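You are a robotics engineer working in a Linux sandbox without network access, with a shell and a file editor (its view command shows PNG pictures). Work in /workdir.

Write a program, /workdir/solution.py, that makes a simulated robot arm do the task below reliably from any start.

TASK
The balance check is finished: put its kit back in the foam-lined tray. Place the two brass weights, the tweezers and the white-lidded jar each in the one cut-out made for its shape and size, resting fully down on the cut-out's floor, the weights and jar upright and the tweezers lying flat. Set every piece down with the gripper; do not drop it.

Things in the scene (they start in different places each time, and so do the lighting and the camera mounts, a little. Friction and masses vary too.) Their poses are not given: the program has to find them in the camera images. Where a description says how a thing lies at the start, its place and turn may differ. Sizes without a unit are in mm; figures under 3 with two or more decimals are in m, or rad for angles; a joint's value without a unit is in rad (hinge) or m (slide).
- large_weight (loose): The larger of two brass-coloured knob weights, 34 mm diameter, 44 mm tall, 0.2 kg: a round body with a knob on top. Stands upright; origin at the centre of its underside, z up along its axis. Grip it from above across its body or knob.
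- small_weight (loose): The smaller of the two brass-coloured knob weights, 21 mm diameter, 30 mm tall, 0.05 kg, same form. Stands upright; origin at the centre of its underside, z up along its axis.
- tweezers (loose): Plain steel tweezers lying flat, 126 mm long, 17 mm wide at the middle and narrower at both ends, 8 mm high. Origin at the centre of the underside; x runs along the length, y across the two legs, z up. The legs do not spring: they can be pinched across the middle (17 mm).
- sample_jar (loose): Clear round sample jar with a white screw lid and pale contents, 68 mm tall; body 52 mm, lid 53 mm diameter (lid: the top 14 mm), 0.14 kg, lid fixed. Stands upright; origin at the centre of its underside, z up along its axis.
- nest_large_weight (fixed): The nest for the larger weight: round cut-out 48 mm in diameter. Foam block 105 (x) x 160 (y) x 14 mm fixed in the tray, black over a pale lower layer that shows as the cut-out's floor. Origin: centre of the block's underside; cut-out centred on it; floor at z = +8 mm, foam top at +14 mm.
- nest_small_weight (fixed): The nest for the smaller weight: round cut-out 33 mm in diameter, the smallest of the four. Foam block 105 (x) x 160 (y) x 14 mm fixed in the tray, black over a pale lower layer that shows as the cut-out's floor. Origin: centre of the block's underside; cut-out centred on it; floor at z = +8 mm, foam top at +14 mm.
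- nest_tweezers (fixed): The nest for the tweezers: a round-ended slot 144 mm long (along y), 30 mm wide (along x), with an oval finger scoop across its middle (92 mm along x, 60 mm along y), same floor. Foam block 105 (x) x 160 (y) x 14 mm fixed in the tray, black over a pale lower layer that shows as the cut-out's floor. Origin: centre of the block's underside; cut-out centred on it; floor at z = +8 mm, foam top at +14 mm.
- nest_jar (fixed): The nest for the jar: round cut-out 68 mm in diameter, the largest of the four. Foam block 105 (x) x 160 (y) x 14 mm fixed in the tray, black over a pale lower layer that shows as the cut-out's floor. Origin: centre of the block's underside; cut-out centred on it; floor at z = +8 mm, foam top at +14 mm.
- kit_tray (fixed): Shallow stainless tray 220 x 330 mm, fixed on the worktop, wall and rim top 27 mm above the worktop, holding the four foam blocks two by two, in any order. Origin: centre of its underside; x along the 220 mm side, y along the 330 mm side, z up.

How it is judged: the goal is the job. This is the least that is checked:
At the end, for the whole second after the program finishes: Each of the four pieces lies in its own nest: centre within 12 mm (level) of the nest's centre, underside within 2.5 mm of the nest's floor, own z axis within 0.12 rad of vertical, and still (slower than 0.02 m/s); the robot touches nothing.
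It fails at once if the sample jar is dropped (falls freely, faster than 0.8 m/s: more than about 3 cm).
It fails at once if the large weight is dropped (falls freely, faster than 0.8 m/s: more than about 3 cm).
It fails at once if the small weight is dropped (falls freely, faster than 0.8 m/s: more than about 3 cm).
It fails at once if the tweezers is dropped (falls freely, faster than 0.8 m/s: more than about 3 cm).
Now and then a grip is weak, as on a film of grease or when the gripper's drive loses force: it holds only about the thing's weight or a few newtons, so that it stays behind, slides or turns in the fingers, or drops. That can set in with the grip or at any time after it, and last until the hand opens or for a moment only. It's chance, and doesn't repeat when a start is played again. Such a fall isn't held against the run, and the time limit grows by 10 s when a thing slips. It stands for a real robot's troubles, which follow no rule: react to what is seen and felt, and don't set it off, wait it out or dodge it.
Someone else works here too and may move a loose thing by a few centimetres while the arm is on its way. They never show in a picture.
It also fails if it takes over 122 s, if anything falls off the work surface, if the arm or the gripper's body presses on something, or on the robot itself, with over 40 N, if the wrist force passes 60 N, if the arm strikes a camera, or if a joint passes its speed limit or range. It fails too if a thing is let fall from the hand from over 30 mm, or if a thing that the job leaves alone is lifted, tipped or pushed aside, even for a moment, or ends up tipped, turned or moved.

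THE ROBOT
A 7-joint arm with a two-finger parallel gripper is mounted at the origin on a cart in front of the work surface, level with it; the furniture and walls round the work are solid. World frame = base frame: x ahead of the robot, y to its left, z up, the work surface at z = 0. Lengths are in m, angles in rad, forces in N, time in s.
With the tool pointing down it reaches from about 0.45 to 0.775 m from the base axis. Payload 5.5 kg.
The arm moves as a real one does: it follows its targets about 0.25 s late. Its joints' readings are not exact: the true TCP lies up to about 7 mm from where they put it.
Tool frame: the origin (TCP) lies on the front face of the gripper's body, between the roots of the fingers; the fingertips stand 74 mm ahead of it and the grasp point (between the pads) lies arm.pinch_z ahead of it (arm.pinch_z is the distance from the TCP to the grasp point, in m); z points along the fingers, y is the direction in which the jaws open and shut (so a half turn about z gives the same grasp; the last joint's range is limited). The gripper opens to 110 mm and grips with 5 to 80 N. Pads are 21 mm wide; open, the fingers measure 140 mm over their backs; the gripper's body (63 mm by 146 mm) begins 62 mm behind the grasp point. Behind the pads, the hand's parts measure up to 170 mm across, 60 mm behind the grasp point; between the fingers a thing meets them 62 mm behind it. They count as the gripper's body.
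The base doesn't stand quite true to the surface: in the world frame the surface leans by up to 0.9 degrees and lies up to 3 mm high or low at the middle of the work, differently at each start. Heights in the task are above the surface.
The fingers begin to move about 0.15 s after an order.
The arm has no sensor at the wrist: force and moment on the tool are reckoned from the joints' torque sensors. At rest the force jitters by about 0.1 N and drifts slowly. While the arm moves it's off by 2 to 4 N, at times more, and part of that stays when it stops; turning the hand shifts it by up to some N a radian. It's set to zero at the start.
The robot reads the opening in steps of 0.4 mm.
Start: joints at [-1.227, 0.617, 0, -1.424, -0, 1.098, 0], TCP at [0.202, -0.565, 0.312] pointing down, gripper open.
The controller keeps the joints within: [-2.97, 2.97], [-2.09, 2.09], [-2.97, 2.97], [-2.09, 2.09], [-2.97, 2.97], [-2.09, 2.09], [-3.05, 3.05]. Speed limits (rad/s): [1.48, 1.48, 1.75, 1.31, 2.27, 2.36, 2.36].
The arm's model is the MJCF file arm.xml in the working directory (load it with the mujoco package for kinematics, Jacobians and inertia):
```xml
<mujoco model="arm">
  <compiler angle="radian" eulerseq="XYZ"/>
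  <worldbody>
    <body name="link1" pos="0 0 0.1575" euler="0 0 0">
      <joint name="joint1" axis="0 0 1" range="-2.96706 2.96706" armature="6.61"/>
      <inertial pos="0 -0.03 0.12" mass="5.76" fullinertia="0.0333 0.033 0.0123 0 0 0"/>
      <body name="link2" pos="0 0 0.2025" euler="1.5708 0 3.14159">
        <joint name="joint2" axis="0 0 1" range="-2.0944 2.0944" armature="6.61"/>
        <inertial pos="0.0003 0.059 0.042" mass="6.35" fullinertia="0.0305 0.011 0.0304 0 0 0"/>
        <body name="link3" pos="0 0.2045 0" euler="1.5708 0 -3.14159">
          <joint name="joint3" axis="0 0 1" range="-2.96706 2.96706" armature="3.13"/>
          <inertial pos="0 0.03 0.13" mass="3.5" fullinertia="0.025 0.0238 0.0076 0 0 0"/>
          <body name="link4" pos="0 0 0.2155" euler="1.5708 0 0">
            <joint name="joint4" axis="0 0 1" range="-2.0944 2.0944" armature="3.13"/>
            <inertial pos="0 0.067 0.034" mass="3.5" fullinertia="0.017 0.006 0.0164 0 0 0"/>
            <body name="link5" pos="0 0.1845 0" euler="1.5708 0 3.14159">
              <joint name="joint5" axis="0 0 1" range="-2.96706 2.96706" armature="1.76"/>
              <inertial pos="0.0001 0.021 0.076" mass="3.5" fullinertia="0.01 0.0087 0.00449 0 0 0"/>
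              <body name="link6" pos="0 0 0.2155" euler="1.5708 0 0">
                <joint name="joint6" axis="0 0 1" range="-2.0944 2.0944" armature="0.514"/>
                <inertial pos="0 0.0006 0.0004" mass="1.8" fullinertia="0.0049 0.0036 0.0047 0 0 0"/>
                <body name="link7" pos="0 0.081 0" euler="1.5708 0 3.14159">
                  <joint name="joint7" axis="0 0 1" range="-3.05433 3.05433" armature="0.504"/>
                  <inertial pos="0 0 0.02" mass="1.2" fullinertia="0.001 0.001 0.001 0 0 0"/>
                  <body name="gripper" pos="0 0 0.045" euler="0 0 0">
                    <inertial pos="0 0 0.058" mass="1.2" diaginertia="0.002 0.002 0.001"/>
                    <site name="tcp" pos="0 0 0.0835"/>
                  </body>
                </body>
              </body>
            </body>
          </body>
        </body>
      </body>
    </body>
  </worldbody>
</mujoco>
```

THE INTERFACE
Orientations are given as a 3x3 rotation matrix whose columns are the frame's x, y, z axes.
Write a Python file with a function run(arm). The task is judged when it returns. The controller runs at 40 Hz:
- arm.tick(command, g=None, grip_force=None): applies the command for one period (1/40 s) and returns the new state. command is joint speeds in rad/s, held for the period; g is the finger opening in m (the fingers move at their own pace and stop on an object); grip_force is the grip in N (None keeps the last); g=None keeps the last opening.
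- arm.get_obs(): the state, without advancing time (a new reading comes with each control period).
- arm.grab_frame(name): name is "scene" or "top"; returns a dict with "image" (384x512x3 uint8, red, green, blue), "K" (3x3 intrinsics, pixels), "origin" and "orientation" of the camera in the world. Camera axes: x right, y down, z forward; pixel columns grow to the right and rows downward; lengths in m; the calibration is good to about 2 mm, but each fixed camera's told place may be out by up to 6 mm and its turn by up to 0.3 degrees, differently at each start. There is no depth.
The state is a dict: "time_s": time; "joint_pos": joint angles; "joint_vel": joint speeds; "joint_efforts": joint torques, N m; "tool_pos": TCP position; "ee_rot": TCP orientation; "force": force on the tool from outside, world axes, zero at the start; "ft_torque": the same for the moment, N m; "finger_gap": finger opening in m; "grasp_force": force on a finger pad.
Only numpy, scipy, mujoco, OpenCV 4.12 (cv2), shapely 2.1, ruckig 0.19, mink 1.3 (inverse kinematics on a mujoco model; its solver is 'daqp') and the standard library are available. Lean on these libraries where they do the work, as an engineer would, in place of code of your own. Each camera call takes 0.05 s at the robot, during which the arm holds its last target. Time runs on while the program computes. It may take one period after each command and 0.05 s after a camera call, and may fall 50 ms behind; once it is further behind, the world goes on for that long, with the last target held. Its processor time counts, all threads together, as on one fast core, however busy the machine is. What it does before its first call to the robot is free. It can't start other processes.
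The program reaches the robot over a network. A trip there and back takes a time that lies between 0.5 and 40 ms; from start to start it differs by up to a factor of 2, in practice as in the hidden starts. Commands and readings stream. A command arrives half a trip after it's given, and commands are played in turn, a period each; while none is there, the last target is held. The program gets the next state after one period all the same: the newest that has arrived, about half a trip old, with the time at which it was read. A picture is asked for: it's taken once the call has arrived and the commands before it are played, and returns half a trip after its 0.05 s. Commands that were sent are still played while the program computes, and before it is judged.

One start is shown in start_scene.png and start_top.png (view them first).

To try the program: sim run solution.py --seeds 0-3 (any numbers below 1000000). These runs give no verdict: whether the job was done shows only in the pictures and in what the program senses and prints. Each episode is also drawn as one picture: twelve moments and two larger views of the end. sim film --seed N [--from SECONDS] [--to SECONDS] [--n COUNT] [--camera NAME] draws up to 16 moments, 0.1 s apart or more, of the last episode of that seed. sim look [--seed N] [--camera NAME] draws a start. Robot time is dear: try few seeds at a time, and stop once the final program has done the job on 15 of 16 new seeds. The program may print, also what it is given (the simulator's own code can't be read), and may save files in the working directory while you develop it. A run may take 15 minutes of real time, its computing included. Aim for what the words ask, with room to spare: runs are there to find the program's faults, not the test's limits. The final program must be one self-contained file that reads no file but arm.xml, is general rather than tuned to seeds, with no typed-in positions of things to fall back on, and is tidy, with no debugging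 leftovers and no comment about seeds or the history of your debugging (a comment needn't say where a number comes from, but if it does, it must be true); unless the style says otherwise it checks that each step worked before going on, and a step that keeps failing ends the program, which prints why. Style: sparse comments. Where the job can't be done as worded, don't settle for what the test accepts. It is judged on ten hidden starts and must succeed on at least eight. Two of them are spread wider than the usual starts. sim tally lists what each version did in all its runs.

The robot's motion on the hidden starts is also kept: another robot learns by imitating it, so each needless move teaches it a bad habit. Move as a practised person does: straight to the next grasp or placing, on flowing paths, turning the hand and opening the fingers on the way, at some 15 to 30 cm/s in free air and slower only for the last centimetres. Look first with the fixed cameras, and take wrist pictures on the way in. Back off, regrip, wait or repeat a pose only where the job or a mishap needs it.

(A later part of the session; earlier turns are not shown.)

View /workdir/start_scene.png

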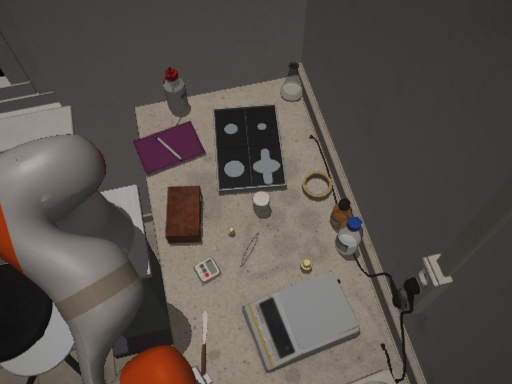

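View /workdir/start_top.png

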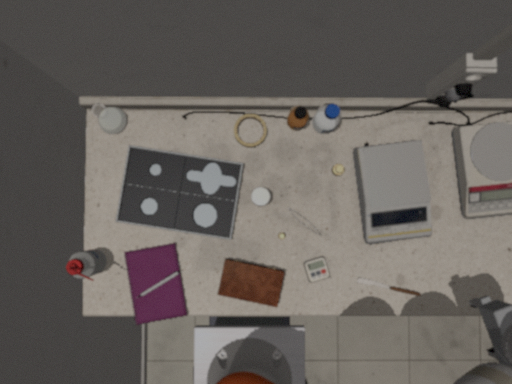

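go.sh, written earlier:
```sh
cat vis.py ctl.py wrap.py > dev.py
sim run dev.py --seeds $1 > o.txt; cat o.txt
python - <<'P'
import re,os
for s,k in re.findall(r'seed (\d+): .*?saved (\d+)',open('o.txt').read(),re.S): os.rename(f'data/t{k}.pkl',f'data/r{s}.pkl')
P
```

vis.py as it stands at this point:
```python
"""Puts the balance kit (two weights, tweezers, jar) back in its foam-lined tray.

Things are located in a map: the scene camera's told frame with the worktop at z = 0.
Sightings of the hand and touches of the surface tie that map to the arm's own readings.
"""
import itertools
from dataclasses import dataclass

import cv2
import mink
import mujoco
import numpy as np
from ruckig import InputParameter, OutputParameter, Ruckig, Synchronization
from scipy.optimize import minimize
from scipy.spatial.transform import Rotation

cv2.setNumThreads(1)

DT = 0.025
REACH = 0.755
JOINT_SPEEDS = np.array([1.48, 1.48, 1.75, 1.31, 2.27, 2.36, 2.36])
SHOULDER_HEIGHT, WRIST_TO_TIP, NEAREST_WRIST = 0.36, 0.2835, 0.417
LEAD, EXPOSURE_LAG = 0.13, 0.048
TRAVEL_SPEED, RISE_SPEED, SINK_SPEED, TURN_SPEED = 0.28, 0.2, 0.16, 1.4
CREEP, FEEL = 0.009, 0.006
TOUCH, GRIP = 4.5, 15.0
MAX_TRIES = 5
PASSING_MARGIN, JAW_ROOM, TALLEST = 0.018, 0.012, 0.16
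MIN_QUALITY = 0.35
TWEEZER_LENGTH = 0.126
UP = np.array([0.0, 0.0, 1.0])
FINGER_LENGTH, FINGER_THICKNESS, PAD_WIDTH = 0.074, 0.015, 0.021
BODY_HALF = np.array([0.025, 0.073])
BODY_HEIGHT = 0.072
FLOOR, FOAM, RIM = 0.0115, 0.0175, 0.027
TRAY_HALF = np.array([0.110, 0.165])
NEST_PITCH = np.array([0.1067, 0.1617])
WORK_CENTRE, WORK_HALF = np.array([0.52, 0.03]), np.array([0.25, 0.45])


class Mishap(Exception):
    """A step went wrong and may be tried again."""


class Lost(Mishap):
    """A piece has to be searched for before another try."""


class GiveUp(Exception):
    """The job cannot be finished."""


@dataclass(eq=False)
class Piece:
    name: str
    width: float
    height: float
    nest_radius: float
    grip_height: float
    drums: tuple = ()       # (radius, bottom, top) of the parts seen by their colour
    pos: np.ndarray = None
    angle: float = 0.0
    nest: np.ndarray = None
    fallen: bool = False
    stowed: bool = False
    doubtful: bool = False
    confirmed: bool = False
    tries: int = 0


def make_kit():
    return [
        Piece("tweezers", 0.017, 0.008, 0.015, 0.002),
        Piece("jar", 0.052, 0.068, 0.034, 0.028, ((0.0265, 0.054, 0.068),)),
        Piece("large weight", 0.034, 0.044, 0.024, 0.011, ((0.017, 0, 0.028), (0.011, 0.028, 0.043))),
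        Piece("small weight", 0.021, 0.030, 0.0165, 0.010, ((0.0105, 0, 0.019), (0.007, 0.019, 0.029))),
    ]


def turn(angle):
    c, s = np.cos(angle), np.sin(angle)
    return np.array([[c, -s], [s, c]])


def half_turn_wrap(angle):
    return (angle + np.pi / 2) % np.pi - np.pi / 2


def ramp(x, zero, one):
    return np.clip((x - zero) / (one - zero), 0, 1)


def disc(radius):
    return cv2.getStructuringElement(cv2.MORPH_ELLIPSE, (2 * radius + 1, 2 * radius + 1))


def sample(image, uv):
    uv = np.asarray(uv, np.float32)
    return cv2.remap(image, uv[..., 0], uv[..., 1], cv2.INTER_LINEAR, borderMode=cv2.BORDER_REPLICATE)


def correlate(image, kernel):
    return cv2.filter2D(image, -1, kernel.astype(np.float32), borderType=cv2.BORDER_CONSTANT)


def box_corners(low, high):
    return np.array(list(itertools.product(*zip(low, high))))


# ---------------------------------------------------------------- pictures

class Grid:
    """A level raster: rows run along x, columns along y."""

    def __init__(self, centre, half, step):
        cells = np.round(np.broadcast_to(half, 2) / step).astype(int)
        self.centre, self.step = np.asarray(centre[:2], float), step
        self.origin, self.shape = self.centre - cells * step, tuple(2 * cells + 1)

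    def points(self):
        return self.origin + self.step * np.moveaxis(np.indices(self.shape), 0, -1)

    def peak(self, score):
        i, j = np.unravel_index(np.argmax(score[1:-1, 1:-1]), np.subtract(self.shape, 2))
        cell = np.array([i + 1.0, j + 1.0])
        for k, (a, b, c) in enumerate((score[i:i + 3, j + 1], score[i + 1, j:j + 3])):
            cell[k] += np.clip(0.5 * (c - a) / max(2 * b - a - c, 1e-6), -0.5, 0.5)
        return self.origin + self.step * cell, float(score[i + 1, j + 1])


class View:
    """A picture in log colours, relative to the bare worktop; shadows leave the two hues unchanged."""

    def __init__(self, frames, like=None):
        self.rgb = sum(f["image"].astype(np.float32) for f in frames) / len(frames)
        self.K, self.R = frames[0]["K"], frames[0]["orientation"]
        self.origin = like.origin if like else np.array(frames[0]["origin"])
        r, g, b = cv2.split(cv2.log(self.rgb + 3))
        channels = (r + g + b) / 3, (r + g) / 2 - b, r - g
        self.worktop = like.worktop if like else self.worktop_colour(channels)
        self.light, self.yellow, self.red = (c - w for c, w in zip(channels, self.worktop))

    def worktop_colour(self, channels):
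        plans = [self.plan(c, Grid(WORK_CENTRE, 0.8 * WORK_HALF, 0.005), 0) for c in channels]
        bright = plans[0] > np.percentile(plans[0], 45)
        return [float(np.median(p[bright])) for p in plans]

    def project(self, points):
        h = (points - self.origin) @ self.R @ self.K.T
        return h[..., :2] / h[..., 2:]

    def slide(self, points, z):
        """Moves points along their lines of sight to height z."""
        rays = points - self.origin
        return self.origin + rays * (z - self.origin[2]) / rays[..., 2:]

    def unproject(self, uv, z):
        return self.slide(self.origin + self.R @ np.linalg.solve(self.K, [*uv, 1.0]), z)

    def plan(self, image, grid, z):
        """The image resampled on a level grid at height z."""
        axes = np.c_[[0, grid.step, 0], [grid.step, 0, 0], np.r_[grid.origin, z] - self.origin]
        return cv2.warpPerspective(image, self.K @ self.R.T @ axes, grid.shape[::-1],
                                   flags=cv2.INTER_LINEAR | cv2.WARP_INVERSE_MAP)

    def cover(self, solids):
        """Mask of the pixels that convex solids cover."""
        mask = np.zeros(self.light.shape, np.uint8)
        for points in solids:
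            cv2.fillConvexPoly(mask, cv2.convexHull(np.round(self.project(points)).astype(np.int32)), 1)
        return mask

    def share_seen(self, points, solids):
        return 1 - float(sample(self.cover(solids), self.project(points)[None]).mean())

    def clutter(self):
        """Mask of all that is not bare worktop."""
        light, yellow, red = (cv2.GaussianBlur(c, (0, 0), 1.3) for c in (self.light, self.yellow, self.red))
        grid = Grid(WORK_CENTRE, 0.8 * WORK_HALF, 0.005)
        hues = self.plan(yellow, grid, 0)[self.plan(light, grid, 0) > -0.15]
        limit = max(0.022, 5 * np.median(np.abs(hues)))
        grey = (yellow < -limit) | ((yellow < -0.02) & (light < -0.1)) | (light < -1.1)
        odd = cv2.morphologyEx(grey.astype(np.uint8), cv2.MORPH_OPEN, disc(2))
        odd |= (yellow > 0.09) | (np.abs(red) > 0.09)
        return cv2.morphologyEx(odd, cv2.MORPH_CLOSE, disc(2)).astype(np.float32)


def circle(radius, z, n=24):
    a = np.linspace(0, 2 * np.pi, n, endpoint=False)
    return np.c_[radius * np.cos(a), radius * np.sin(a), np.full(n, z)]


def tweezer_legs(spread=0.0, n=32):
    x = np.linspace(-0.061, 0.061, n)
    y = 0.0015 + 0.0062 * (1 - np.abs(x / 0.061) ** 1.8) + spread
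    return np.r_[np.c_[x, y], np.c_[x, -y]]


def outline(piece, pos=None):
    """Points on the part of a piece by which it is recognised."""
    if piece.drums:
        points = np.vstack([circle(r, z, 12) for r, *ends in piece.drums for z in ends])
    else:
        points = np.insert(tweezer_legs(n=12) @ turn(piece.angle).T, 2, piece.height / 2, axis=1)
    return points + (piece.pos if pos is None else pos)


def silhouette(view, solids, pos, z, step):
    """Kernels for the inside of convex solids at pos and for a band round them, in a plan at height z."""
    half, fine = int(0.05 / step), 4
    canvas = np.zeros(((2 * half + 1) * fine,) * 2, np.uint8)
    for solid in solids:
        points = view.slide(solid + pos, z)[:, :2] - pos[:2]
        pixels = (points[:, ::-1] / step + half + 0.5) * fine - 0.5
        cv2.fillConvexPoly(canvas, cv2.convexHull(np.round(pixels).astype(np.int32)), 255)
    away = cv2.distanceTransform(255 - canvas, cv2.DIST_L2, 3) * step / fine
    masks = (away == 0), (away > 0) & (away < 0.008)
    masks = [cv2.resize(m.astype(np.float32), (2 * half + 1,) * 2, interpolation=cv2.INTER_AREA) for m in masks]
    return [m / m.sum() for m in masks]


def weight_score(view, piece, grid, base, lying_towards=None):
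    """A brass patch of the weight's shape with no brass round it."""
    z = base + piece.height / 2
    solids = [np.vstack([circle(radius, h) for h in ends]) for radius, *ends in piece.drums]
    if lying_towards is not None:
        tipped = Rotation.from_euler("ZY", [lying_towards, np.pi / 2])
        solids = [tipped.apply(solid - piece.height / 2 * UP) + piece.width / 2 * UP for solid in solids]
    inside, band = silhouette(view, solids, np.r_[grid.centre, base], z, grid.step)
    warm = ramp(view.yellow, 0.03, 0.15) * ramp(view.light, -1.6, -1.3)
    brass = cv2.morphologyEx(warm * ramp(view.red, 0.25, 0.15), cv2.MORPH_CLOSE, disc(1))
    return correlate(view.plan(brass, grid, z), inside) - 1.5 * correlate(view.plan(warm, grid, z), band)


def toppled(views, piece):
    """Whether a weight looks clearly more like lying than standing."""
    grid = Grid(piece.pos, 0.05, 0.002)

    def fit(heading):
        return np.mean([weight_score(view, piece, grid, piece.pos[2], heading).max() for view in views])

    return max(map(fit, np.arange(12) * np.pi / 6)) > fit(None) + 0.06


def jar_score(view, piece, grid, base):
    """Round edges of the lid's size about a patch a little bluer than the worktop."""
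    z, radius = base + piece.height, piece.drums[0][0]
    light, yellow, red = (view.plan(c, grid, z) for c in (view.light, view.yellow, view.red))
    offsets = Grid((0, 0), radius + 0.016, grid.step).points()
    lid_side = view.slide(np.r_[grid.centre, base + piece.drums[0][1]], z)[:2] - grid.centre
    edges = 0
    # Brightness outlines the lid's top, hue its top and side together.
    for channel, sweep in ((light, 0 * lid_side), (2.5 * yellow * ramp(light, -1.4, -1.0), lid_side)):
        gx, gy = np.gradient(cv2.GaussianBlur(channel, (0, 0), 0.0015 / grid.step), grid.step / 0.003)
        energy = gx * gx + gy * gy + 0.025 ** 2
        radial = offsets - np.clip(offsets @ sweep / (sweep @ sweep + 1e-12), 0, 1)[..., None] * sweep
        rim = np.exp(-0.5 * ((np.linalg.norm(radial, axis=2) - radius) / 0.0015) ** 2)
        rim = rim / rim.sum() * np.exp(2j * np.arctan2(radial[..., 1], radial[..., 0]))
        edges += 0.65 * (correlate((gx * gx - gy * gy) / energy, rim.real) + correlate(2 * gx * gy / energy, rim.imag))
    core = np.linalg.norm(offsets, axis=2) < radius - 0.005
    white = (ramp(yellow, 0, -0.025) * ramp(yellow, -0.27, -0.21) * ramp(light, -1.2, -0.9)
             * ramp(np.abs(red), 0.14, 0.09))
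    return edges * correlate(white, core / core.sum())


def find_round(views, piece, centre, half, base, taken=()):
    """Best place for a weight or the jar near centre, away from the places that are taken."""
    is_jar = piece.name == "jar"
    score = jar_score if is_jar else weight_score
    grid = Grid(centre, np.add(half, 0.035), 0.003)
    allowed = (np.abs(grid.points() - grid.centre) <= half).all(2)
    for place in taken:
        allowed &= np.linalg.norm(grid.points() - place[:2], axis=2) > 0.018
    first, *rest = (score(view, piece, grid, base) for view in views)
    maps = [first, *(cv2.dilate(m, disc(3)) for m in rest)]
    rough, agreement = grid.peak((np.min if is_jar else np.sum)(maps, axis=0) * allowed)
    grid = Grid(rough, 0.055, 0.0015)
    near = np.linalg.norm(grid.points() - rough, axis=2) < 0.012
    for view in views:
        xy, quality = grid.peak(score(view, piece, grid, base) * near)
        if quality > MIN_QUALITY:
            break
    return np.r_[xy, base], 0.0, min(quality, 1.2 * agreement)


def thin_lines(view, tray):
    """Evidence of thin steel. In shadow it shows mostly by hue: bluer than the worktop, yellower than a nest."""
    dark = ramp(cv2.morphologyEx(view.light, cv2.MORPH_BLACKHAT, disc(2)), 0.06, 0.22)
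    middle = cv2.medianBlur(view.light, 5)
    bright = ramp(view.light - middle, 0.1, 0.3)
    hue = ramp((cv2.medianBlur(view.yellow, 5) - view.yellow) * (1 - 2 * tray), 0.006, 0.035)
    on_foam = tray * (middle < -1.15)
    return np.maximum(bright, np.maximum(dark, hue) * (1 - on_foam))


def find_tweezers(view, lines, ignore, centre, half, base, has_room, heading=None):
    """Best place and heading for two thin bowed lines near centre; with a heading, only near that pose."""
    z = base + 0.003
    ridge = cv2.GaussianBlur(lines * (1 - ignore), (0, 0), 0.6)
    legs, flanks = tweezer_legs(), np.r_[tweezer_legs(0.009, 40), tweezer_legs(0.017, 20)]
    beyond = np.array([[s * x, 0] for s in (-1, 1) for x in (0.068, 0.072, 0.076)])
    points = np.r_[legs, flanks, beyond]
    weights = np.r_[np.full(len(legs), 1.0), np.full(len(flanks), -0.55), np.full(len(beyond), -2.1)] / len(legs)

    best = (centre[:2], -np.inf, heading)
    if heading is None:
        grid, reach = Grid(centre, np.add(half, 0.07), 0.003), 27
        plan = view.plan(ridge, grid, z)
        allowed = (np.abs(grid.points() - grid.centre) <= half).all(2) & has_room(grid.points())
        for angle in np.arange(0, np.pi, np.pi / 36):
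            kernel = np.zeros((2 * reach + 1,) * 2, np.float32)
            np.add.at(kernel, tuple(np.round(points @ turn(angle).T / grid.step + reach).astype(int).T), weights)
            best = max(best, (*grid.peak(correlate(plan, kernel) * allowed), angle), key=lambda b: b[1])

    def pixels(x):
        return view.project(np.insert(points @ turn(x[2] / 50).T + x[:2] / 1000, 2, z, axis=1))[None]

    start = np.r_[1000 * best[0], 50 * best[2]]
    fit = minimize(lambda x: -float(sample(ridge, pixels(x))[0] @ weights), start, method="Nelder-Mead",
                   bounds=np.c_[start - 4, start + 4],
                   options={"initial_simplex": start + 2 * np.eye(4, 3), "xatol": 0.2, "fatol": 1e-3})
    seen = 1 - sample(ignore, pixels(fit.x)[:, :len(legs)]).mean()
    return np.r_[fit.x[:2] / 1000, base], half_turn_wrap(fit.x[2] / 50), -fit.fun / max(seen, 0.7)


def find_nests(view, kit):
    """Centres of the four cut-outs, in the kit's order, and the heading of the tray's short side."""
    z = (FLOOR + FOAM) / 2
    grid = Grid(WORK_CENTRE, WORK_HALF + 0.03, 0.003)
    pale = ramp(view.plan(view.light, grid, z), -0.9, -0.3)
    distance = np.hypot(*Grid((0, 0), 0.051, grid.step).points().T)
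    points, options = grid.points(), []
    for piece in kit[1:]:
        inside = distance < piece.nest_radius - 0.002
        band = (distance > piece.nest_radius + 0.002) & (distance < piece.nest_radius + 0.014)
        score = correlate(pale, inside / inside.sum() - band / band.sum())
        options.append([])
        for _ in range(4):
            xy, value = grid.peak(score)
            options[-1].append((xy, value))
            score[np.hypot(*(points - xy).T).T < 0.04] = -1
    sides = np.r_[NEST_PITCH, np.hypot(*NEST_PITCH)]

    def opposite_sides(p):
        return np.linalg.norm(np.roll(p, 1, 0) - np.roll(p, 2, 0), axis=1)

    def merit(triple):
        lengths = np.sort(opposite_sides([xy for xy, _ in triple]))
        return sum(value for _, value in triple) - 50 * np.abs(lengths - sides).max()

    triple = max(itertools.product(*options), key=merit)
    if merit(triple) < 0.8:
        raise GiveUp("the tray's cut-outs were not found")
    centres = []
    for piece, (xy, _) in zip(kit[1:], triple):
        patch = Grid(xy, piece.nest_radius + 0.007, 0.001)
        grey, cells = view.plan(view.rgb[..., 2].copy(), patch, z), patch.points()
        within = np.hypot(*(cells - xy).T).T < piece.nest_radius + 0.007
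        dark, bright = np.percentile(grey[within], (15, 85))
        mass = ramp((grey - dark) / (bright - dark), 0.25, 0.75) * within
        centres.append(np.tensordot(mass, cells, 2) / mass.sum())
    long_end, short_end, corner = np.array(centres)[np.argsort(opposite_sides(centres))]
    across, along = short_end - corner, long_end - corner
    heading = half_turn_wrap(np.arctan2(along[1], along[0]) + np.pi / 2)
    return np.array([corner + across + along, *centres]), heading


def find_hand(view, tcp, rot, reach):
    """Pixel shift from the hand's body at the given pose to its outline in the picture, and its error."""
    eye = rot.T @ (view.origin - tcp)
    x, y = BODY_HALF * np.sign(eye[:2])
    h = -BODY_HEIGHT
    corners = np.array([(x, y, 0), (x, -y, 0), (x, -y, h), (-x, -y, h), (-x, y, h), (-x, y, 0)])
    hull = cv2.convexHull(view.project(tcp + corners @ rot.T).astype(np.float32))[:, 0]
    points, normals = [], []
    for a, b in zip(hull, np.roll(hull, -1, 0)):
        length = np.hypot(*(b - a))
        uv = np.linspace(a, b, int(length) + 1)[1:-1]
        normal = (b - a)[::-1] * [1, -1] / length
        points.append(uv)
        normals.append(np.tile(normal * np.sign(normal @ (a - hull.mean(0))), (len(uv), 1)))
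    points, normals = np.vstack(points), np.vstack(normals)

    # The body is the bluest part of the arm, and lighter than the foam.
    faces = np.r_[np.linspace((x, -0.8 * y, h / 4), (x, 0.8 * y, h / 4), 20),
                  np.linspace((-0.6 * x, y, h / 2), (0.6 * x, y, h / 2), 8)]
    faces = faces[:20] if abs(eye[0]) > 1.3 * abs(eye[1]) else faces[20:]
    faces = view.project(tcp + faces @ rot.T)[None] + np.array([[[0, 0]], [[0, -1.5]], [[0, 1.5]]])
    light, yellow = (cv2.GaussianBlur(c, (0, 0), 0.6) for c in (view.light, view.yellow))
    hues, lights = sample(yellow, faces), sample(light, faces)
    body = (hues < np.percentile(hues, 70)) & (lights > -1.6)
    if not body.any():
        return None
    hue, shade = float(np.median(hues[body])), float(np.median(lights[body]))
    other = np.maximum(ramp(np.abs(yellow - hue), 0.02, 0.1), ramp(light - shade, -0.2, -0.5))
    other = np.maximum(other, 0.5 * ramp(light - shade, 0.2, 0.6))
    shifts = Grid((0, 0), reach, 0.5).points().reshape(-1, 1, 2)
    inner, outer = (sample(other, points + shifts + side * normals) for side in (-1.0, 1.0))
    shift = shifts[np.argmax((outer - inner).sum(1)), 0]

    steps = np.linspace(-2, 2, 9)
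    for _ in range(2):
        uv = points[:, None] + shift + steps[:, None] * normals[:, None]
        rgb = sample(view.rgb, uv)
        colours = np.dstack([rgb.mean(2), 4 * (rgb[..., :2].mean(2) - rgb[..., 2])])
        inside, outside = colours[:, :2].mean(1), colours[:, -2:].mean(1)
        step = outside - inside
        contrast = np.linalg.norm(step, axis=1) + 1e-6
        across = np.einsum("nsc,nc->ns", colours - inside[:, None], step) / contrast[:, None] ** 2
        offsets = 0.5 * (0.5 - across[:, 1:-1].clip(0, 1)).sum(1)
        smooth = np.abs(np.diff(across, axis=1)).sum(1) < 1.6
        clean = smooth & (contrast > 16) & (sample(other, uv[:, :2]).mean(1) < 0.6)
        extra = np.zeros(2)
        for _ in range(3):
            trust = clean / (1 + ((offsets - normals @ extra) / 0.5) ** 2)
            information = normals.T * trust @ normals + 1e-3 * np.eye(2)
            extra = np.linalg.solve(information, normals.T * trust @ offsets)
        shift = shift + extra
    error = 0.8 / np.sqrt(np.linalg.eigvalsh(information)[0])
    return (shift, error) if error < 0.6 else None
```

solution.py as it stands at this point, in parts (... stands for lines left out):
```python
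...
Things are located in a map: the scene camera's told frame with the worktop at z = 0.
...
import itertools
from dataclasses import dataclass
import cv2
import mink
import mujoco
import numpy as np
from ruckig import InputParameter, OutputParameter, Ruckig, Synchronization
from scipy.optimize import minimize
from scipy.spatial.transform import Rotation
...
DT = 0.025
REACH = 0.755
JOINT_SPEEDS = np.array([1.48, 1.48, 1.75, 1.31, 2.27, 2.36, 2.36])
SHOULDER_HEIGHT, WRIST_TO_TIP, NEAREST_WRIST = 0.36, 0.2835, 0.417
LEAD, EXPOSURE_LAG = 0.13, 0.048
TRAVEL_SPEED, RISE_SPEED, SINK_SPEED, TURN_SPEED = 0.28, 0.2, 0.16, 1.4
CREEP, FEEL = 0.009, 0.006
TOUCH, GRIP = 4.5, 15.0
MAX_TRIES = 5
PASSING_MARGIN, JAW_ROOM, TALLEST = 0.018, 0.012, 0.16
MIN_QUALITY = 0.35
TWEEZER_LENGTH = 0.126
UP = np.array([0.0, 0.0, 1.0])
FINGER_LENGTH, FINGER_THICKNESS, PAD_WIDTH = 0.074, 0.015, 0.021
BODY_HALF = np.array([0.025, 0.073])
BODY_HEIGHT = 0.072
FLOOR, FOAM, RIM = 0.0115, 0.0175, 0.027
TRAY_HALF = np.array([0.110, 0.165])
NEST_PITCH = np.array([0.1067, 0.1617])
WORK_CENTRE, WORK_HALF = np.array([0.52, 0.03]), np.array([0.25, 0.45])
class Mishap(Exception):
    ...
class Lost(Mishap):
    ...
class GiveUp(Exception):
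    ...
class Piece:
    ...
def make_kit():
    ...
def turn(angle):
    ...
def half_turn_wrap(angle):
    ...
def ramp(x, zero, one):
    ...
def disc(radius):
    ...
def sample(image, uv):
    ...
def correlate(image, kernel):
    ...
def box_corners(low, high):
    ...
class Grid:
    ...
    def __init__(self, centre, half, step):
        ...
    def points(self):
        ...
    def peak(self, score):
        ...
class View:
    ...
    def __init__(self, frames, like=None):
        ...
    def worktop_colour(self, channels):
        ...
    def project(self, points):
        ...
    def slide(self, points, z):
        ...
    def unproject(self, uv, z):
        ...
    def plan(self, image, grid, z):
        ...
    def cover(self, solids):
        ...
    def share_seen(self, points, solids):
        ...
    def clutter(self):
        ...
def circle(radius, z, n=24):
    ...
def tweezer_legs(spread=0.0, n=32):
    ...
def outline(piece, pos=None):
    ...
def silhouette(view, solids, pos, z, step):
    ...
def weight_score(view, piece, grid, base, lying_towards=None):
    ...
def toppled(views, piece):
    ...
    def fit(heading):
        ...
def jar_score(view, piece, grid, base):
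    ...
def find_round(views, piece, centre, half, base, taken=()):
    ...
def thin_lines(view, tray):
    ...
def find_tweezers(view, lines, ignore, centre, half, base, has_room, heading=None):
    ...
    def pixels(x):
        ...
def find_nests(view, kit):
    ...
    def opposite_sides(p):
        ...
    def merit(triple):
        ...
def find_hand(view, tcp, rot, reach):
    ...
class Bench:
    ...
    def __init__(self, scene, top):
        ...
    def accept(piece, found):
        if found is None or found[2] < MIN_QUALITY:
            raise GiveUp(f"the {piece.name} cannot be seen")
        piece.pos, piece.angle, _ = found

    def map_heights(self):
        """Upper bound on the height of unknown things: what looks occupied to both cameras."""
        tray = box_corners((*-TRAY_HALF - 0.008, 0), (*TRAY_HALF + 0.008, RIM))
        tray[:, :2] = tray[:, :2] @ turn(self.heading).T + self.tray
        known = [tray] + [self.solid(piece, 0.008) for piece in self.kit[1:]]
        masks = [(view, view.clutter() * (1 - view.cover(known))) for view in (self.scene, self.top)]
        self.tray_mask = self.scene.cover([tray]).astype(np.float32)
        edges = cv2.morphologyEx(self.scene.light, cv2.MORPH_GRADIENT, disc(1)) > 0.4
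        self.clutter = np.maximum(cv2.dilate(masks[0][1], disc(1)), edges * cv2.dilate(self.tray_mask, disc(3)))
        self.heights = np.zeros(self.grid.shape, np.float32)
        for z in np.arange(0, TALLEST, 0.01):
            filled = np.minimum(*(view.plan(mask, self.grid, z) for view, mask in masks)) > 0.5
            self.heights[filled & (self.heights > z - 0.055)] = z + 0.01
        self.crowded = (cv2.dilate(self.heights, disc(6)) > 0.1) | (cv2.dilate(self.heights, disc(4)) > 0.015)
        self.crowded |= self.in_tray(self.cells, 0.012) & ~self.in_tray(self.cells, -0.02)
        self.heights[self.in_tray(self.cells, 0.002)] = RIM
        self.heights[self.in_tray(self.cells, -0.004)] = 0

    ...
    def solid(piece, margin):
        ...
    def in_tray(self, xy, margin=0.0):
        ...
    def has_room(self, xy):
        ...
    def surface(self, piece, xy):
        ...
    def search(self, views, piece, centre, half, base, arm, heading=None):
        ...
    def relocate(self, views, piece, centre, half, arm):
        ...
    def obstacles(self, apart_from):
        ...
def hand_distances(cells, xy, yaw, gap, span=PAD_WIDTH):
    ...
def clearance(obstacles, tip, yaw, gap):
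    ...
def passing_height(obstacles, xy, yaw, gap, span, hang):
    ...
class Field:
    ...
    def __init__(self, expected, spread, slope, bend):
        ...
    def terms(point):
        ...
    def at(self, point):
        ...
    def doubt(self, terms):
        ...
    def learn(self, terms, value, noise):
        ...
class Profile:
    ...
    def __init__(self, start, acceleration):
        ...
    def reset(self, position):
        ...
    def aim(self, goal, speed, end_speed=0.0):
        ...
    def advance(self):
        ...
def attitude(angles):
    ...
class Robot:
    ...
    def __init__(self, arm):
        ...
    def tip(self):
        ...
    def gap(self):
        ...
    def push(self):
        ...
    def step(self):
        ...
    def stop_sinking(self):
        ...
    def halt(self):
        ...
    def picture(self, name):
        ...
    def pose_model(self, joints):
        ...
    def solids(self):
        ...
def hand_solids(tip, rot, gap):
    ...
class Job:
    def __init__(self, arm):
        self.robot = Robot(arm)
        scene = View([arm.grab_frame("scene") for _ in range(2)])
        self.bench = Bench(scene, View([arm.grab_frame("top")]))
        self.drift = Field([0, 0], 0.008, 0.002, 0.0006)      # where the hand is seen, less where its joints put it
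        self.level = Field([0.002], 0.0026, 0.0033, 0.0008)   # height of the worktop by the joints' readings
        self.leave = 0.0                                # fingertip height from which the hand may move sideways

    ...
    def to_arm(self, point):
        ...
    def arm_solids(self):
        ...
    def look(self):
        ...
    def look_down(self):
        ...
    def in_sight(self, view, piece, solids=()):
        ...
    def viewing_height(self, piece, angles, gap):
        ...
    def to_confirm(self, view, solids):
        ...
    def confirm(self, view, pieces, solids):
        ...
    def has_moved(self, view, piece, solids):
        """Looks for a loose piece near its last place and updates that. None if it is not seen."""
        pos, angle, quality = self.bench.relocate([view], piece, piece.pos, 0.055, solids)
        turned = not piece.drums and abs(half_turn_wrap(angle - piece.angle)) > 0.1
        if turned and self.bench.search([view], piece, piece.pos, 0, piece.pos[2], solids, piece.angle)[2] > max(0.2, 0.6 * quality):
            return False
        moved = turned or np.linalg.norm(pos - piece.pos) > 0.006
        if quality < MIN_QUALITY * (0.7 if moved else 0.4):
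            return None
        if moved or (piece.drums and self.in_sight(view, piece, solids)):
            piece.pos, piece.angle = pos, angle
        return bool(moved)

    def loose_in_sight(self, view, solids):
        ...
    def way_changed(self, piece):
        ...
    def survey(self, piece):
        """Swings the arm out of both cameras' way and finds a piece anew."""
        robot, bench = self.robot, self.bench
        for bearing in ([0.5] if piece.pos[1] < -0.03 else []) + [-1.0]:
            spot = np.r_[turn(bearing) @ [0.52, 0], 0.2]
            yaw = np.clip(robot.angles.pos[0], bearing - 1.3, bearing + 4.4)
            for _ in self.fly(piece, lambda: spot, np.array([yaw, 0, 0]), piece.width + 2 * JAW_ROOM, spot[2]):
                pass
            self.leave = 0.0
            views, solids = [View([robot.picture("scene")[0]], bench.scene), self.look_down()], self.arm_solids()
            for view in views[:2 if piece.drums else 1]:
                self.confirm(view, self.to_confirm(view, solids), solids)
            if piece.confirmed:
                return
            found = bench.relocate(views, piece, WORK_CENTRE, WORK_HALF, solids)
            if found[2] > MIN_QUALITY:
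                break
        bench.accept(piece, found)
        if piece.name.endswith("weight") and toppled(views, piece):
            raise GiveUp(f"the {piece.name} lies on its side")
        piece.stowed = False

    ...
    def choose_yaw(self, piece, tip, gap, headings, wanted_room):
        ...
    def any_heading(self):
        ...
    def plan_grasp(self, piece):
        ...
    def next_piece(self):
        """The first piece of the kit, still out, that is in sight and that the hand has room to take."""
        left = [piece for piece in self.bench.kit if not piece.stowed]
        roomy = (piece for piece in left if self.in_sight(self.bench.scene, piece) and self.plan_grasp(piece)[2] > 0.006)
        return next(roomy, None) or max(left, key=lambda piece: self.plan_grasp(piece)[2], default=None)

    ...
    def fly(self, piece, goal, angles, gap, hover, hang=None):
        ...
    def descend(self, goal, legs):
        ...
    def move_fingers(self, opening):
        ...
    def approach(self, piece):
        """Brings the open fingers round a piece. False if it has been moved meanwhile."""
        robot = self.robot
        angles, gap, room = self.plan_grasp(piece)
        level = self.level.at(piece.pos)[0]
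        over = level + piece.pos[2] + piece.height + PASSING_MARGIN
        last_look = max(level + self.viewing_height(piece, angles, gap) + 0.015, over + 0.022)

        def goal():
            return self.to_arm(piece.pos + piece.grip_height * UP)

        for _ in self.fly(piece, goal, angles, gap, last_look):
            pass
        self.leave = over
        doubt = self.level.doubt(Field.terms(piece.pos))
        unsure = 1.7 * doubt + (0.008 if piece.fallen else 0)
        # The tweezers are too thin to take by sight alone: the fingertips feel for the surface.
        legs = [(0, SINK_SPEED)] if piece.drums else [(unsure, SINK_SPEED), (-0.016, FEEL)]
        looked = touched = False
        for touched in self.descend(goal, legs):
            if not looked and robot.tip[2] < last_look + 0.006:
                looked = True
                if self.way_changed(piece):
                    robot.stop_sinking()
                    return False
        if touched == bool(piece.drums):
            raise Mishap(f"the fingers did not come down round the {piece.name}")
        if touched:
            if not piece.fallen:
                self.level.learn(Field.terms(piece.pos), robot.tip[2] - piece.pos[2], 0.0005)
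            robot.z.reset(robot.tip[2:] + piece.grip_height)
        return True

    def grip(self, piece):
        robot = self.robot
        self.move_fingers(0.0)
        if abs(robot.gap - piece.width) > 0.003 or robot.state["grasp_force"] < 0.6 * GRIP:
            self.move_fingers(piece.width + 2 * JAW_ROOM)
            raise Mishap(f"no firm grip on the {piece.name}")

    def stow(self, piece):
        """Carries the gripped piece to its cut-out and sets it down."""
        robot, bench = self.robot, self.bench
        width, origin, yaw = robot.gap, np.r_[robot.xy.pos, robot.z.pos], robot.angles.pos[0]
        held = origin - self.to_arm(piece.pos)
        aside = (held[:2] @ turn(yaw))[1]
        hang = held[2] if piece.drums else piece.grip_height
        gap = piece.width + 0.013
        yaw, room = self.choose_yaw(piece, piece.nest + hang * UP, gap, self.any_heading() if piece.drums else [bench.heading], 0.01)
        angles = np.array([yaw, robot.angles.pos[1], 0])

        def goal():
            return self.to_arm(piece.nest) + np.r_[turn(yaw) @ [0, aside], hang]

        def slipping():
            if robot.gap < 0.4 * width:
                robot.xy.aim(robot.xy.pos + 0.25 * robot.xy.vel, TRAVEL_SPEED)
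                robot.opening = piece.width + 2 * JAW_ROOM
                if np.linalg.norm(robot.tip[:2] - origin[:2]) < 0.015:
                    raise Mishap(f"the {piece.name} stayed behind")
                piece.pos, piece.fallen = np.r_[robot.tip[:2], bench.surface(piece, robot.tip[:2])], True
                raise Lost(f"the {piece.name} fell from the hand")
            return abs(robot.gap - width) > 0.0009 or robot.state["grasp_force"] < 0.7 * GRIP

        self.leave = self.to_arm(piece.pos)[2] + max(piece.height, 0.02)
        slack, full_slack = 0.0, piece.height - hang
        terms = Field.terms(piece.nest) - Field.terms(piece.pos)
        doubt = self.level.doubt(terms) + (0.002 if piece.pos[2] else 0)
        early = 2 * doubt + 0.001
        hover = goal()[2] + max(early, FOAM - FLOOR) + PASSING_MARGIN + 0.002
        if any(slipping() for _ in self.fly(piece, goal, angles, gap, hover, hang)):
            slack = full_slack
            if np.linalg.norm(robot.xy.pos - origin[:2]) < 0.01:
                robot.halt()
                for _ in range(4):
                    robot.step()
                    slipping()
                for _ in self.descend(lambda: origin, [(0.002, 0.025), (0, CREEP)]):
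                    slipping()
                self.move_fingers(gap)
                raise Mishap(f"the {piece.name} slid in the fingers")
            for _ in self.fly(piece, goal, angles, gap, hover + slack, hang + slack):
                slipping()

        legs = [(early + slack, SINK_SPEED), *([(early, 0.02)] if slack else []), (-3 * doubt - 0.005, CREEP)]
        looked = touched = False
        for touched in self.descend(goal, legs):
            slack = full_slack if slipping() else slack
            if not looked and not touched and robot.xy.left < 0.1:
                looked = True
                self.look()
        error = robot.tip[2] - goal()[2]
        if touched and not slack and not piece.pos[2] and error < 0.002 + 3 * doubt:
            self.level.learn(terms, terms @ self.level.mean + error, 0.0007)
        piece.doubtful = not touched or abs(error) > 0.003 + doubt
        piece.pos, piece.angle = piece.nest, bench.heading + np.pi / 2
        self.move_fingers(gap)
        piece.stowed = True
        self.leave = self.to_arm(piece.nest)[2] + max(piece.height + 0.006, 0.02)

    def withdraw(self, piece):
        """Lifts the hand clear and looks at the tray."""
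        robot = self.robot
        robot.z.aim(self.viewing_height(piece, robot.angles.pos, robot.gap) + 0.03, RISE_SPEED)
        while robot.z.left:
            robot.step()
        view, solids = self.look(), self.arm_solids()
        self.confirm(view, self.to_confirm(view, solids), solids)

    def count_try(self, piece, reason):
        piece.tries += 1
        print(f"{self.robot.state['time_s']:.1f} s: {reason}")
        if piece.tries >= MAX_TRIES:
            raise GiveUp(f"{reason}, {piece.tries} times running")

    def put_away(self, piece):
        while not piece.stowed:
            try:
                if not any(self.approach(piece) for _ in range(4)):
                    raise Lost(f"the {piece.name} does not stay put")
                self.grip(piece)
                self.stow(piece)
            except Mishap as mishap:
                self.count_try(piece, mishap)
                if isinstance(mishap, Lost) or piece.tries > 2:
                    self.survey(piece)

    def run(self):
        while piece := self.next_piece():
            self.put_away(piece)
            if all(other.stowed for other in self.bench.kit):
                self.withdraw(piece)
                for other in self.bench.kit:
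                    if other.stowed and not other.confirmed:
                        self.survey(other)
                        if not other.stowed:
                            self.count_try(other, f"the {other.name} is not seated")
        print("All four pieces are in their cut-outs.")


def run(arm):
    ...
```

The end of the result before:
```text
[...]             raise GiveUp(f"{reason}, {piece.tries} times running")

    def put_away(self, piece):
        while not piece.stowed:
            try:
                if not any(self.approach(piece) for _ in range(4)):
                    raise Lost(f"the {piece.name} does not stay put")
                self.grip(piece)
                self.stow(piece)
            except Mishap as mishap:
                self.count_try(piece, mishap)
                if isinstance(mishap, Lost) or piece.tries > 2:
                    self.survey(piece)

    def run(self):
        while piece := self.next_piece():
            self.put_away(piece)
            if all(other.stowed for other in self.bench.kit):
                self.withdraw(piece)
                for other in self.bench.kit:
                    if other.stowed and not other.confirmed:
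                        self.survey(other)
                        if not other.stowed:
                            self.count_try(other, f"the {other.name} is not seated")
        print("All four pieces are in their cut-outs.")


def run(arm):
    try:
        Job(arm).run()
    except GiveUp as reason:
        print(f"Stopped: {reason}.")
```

```bash
cd /workdir; python - <<'E'
s=open('vis.py').read()
a=s.index("DT = 0.025"); b=s.index("class Mishap")
s=s[:a]+'''DT = 0.025
UP = np.array([0.0, 0.0, 1.0])

JOINT_SPEEDS = np.array([1.48, 1.48, 1.75, 1.31, 2.27, 2.36, 2.36])
SHOULDER_HEIGHT, WRIST_TO_TIP = 0.36, 0.2835
NEAREST_WRIST, REACH = 0.417, 0.755
FINGER_LENGTH, FINGER_THICKNESS, PAD_WIDTH = 0.074, 0.015, 0.021
BODY_HALF, BODY_HEIGHT = np.array([0.025, 0.073]), 0.072    # the hand's body as the camera sees it
LEAD = 0.13                                                 # s; offsets part of the arm's lag
EXPOSURE_LAG = 0.048                                        # s from a picture to the reading after it

TRAVEL_SPEED, RISE_SPEED, SINK_SPEED, TURN_SPEED = 0.28, 0.2, 0.16, 1.4
CREEP, FEEL = 0.009, 0.006                                  # speeds into contact: with a piece, with bare fingertips
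TOUCH, GRIP = 4.5, 15.0                                     # N
PASSING_MARGIN, JAW_ROOM = 0.018, 0.012
MIN_QUALITY, MAX_TRIES = 0.35, 5

FLOOR, FOAM, RIM = 0.0115, 0.0175, 0.027                    # heights above the worktop
TRAY_HALF, NEST_PITCH = np.array([0.110, 0.165]), np.array([0.1067, 0.1617])
TWEEZER_LENGTH = 0.126
WORK_CENTRE, WORK_HALF, TALLEST = np.array([0.52, 0.03]), np.array([0.25, 0.45]), 0.16   # the space searched


'''+s[b:]
s=s.replace("    drums: tuple = ()       # (radius, bottom, top) of the parts seen by their colour","    drums: tuple = ()       # round pieces: (radius, bottom, top) of the parts seen by their colour")
s=s.replace("    doubtful: bool = False\n","    doubtful: bool = False  # it touched down at an unexpected height\n")
s=s.replace("def make_kit():\n",'def make_kit():\n    """The pieces, most forgiving fit first: each one set down improves the calibration for the next."""\n')
open('vis.py','w').write(s)

s=open('ctl.py').read()
s=s.replace("if found is None or found[2]","if found[2]")
s=s.replace('"""Upper bound on the height of unknown things: what looks occupied to both cameras."""','"""Heights of unknown things: columns that look occupied to both cameras."""')
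s=s.replace("        self.leave = 0.0                                # fingertip height from which the hand may move sideways","        self.leave = 0.0                                      # fingertip height from which it may move sideways")
s=s.replace("""        if turned and self.bench.search([view], piece, piece.pos, 0, piece.pos[2], solids, piece.angle)[2] > max(0.2, 0.6 * quality):
            return False
""","""        if turned:
            unmoved = self.bench.search([view], piece, piece.pos, 0, piece.pos[2], solids, piece.angle)[2]
            if unmoved > max(0.2, 0.6 * quality):
                return False
""")
s=s.replace("roomy = (piece for piece in left if self.in_sight(self.bench.scene, piece) and self.plan_grasp(piece)[2] > 0.006)","roomy = (p for p in left if self.in_sight(self.bench.scene, p) and self.plan_grasp(p)[2] > 0.006)")
s=s.replace("angles, gap, room = self.plan_grasp(piece)","angles, gap, _ = self.plan_grasp(piece)").replace("'room %.3f look %.3f'%(room,last_look)","'room %.3f look %.3f'%(_,last_look)")
s=s.replace("""            if not piece.fallen:
                self.level.learn(Field.terms(piece.pos), robot.tip[2] - piece.pos[2], 0.0005)
""","")
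s=s.replace("""            raise Mishap(f"no firm grip on the {piece.name}")
""","""            raise Mishap(f"no firm grip on the {piece.name}")
        if not piece.drums and not piece.fallen:
            self.level.learn(Field.terms(piece.pos), robot.z.pos[0] - piece.grip_height - piece.pos[2], 0.0005)
""")
a=s.index("    def stow(self"); b=s.index("    def withdraw")
s=s[:a]+'''    def slipping(self, piece, width, origin):
        """Whether a grip taken at this width and place is giving way. Raises once the hand is empty."""
        robot, squeeze = self.robot, self.robot.state["grasp_force"]
        if robot.gap < 0.4 * width and squeeze < 1:
            robot.xy.aim(robot.xy.pos + 0.25 * robot.xy.vel, TRAVEL_SPEED)
            robot.opening = piece.width + 2 * JAW_ROOM
            if np.linalg.norm(robot.tip[:2] - origin[:2]) < 0.015:
                raise Mishap(f"the {piece.name} stayed behind")
            piece.pos, piece.fallen = np.r_[robot.tip[:2], self.bench.surface(piece, robot.tip[:2])], True
            raise Lost(f"the {piece.name} fell from the hand")
        return abs(robot.gap - width) > 0.0009 or squeeze < 0.7 * GRIP

    def put_back(self, origin, gap, slipping):
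        """Breaks off a lift and lets go where the piece was taken."""
        self.robot.halt()
        for _ in range(4):
            self.robot.step()
            slipping()
        for _ in self.descend(lambda: origin, [(0.002, 0.025), (0, CREEP)]):
            slipping()
        self.move_fingers(gap)

    def stow(self, piece):
        """Carries the gripped piece to its cut-out and sets it down."""
        robot, bench = self.robot, self.bench
        origin = np.r_[robot.xy.pos, robot.z.pos]
        slipping = partial(self.slipping, piece, robot.gap, origin)
        held = origin - self.to_arm(piece.pos)
        aside = (held[:2] @ turn(robot.angles.pos[0]))[1]
        hang = held[2] if piece.drums else piece.grip_height
        gap = piece.width + 0.013
        headings = self.any_heading() if piece.drums else [bench.heading]
        yaw, _ = self.choose_yaw(piece, piece.nest + hang * UP, gap, headings, 0.01)
        angles = np.array([yaw, robot.angles.pos[1], 0])
        LOG('stow held', np.round(held*1e3,1), 'aside %.1f yaw %.2f room %.3f'%(aside*1e3,yaw,_))

        def goal():
            return self.to_arm(piece.nest) + np.r_[turn(yaw) @ [0, aside], hang]

        terms = Field.terms(piece.nest) - Field.terms(piece.pos)
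        doubt = self.level.doubt(terms) + (0.002 if piece.pos[2] else 0)
        early = 2 * doubt + 0.001
        hover = goal()[2] + max(early, FOAM - FLOOR) + PASSING_MARGIN + 0.002
        legs = [(early, SINK_SPEED), (-3 * doubt - 0.005, CREEP)]
        self.leave = self.to_arm(piece.pos)[2] + max(piece.height, 0.02)
        slid = any(slipping() for _ in self.fly(piece, goal, angles, gap, hover, hang))
        if slid:
            LOG('SLIP gap %.1f f %.1f'%(robot.gap*1e3, robot.state['grasp_force']), np.round((robot.tip-origin)*1e3))
            if np.linalg.norm(robot.xy.pos - origin[:2]) < 0.01:
                self.put_back(origin, gap, slipping)
                raise Mishap(f"the grip on the {piece.name} gave way")
            slack = piece.height - hang
            legs = [(early + slack, SINK_SPEED), (early, 0.02), legs[-1]]
            for _ in self.fly(piece, goal, angles, gap, hover + slack, hang + slack):
                slipping()

        looked = touched = False
        for touched in self.descend(goal, legs):
            slid = slipping() or slid
            if not looked and not touched and robot.xy.left < 0.1:
                looked = True
                self.look()
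        error = robot.tip[2] - goal()[2]
        if touched and not slid and not piece.pos[2] and error < 0.002 + 3 * doubt:
            self.level.learn(terms, terms @ self.level.mean + error, 0.0007)
        piece.doubtful = not touched or abs(error) > 0.003 + doubt
        piece.pos, piece.angle = piece.nest, bench.heading + np.pi / 2
        self.move_fingers(gap)
        piece.stowed = True
        self.leave = self.to_arm(piece.nest)[2] + max(piece.height + 0.006, 0.02)

'''+s[b:]
s=s.replace('f"{reason}, {piece.tries} times running"','f"{reason}, on try {piece.tries}"')
s=s.replace('f"the {piece.name} does not stay put"','f"no steady sighting of the {piece.name}"').replace('f"the {other.name} is not seated"','f"found the {other.name} out of place"').replace('f"the {piece.name} cannot be seen"','f"cannot find the {piece.name}"')
open('ctl.py','w').write(s)
s=open('vis.py').read().replace("from dataclasses import dataclass\n","from dataclasses import dataclass\nfrom functools import partial\n");open('vis.py','w').write(s)
E
bash go.sh 20-23
```

```text
seed 20: ran (1.72 s, 0.27 s of it while the program computed)
  peaks (forces smoothed over 0.04 s; joint_speed as a share of its limit): {'wrist_N': 0.03, 'joint_speed': 0.0}
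  printed:
    0.00 e 729, in __init__
        self.bench = Bench(scene, View([arm.grab_frame("top")]))
                     ~~~~~^^^^^^^^^^^^^^^^^^^^^^^^^^^^^^^^^^^^^^
      File "/workdir/dev.py", line 446, in __init__
        self.accept(tweezers, find_tweezers(scene, lines, ignore, WORK_CENTRE, WORK_HALF, 0,
        ~~~~~~~~~~~^^^^^^^^^^^^^^^^^^^^^^^^^^^^^^^^^^^^^^^^^^^^^^^^^^^^^^^^^^^^^^^^^^^^^^^^^
                                            lambda xy: self.has_room(xy) & ~self.in_tray(xy, 0.028)))
                                            ^^^^^^^^^^^^^^^^^^^^^^^^^^^^^^^^^^^^^^^^^^^^^^^^^^^^^^^^^
      File "/workdir/dev.py", line 457, in accept
        raise GiveUp(f"cannot find the {piece.name}")
    program.GiveUp: cannot find the tweezers
    
    saved 3404783
seed 21: stopped at 28.76 s: the arm or the gripper's body pressed on something with over 40 N (gripper body/arm wrist3 on balance_b_c5) (28.76 s, 0.51 s of it while the program computed)
  peaks (forces smoothed over 0.04 s; joint_speed as a share of its limit): {'wrist_N': 54.07, 'joint_speed': 0.83}
  printed:
    0.00 approach jar [555. -16.   0.] [-0.05  0.    0.  ] room 0.040 look 0.110
    7.17   touch push 12.5 dz -1.7 v 0.009 tipz 39.8
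    7.42 approach large weight [ 412. -102.    0.] [1.26 0.   0.  ] room 0.020 look 0.176
    10.63   check jar scene [0.8 1.1] -1.408 q 1.05 True
    15.73   touch push 10.7 dz -4.1 v 0.009 tipz 20.4
    15.99 approach small weight [ 619. -103.   -0.] [-0.18  0.    0.  ] room 0.029 look 0.072
    19.30   check large weight top [-2.2 -6.4] -1.408 q 0.64 True
    23.93   touch push 9.4 dz -2.1 v 0.009 tipz 21.4
    24.18 approach tweezers [ 606. -256.    0.] [-1.55  0.    0.  ] room -0.024 look 0.140
    27.01   relook tweezers [-6.5 -0.6  0. ] -0.023 q 0.57 tipz 0.142
    27.01 approach tweezers [ 600. -257.    0.] [-1.57  0.    0.  ] room -0.025 look 0.140
    27.86   relook tweezers [3.  0.5 0. ] 0.016 q 0.50 tipz 0.143
    saved 3792598
seed 22: ran (41.87 s, 0.57 s of it while the program computed)
  peaks (forces smoothed over 0.04 s; joint_speed as a share of its limit): {'wrist_N': 16.06, 'joint_speed': 0.78}
  printed:
    0.00 approach jar [ 436. -119.    0.] [0.21 0.   0.  ] room 0.022 look 0.120
    7.28   touch push 14.9 dz -1.6 v 0.009 tipz 39.9
    7.53 approach large weight [ 648. -122.    0.] [1.52 0.   0.  ] room 0.023 look 0.156
    10.72   check jar top [-3.9 -3. ] 1.510 q 0.89 True
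    11.19 SLIP gap 30.8 f 11.7 [-0.  0. 16.]
    11.32   touch push 12.7 dz 29.7 v 0.025 tipz 42.7
    11.45   relook tweezers [-0.   0.3  0. ] -0.003 q 0.47 tipz 0.041
    11.6 s: the grip on the large weight gave way
    11.60 approach large weight [ 648. -122.    0.] [1.52 0.   0.  ] room 0.023 look 0.156
    12.45   relook large weight [-1.  -2.3  0. ] 0.000 q 0.82 tipz 0.147
    18.68   touch push 8.4 dz -1.8 v 0.009 tipz 22.7
    18.93 approach small weight [ 440. -249.   -0.] [2.83 0.   0.  ] room 0.019 look 0.072
    22.44   check large weight scene [-1.2 -2.6] 1.510 q 0.79 True
    27.12   touch push 10.8 dz -2.5 v 0.009 tipz 21.0
    27.37 approach tweezers [ 589. -234.    0.] [1.19 0.   0.  ] room 0.001 look 0.140
    31.98   touch push 9.4 dz -1.6 v 0.006 tipz 2.4
    32.15   check small weight top [-3.7 -6.6] 1.510 q 0.30 True
    37.31   touch push 10.8 dz -3.4 v 0.009 tipz 12.0
    38.31   check tweezers scene [-2.  -3.6] 0.008 q 0.57 True
    All four pieces are in their cut-outs.
    38.31 DONE
    TOP jar [-3.5 -1.9] 0.88
    TOP large weight [-1.9 -5.8] 0.40
    TOP small weight [-3.6 -6.3] 0.30
    saved 3526808
seed 23: ran (33.56 s, 0.51 s of it while the program computed)
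  peaks (forces smoothed over 0.04 s; joint_speed as a share of its limit): {'wrist_N': 21.88, 'joint_speed': 0.87}; upsets: ['sample_jar was moved 27 mm at 1.8 s']
  printed:
    0.00 approach tweezers [ 385. -238.    0.] [1.02 0.   0.  ] room 0.037 look 0.140
    2.29   relook tweezers [10.  -2.8  0. ] -0.095 q 0.47 tipz 0.136
    2.29 approach tweezers [ 395. -241.    0.] [0.93 0.   0.  ] room 0.033 look 0.140
    2.68   relook tweezers [-3.9  3.3  0. ] 0.002 q 0.51 tipz 0.139
    4.81   touch push 16.7 dz 2.1 v 0.006 tipz 6.1
    8.99   touch push 11.3 dz -0.7 v 0.009 tipz 15.6
    9.12   relook jar [21.2 16.8  0. ] 0.000 q 1.02 tipz 0.016
    9.24 approach jar [ 526. -171.    0.] [-0.16  0.    0.  ] room 0.026 look 0.123
    15.40   touch push 8.0 dz 0.4 v 0.009 tipz 42.5
    15.53   check tweezers scene [-1.2  5.1] 0.052 q 0.51 True
    15.65 approach large weight [ 596. -127.    0.] [-0.16  0.    0.  ] room 0.046 look 0.088
    18.14   check jar top [-1.6 -2.3] -1.412 q 0.99 True
    22.67   touch push 10.7 dz -1.7 v 0.009 tipz 22.4
    22.92 approach small weight [459. -33.  -0.] [-0.16  0.    0.  ] room 0.021 look 0.074
    25.65   check large weight top [-1.3  0.2] -1.412 q 0.82 True
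    29.03   touch push 11.0 dz 2.0 v 0.009 tipz 24.9
    29.98   check small weight scene [-0.1  2.5] -1.412 q 0.78 True
    All four pieces are in their cut-outs.
    29.98 DONE
    TOP jar [-1.4 -2.2] 1.03
    TOP large weight [-2.1 -0.1] 0.83
    TOP small weight [0.4 1.2] 0.74
    saved 3523022
seed 21 drawn, picture: /workdir/pics/film_47_21.png
seed 22 drawn, picture: /workdir/pics/film_47_22.png
seed 23 drawn, picture: /workdir/pics/film_47_23.png
4 run
```

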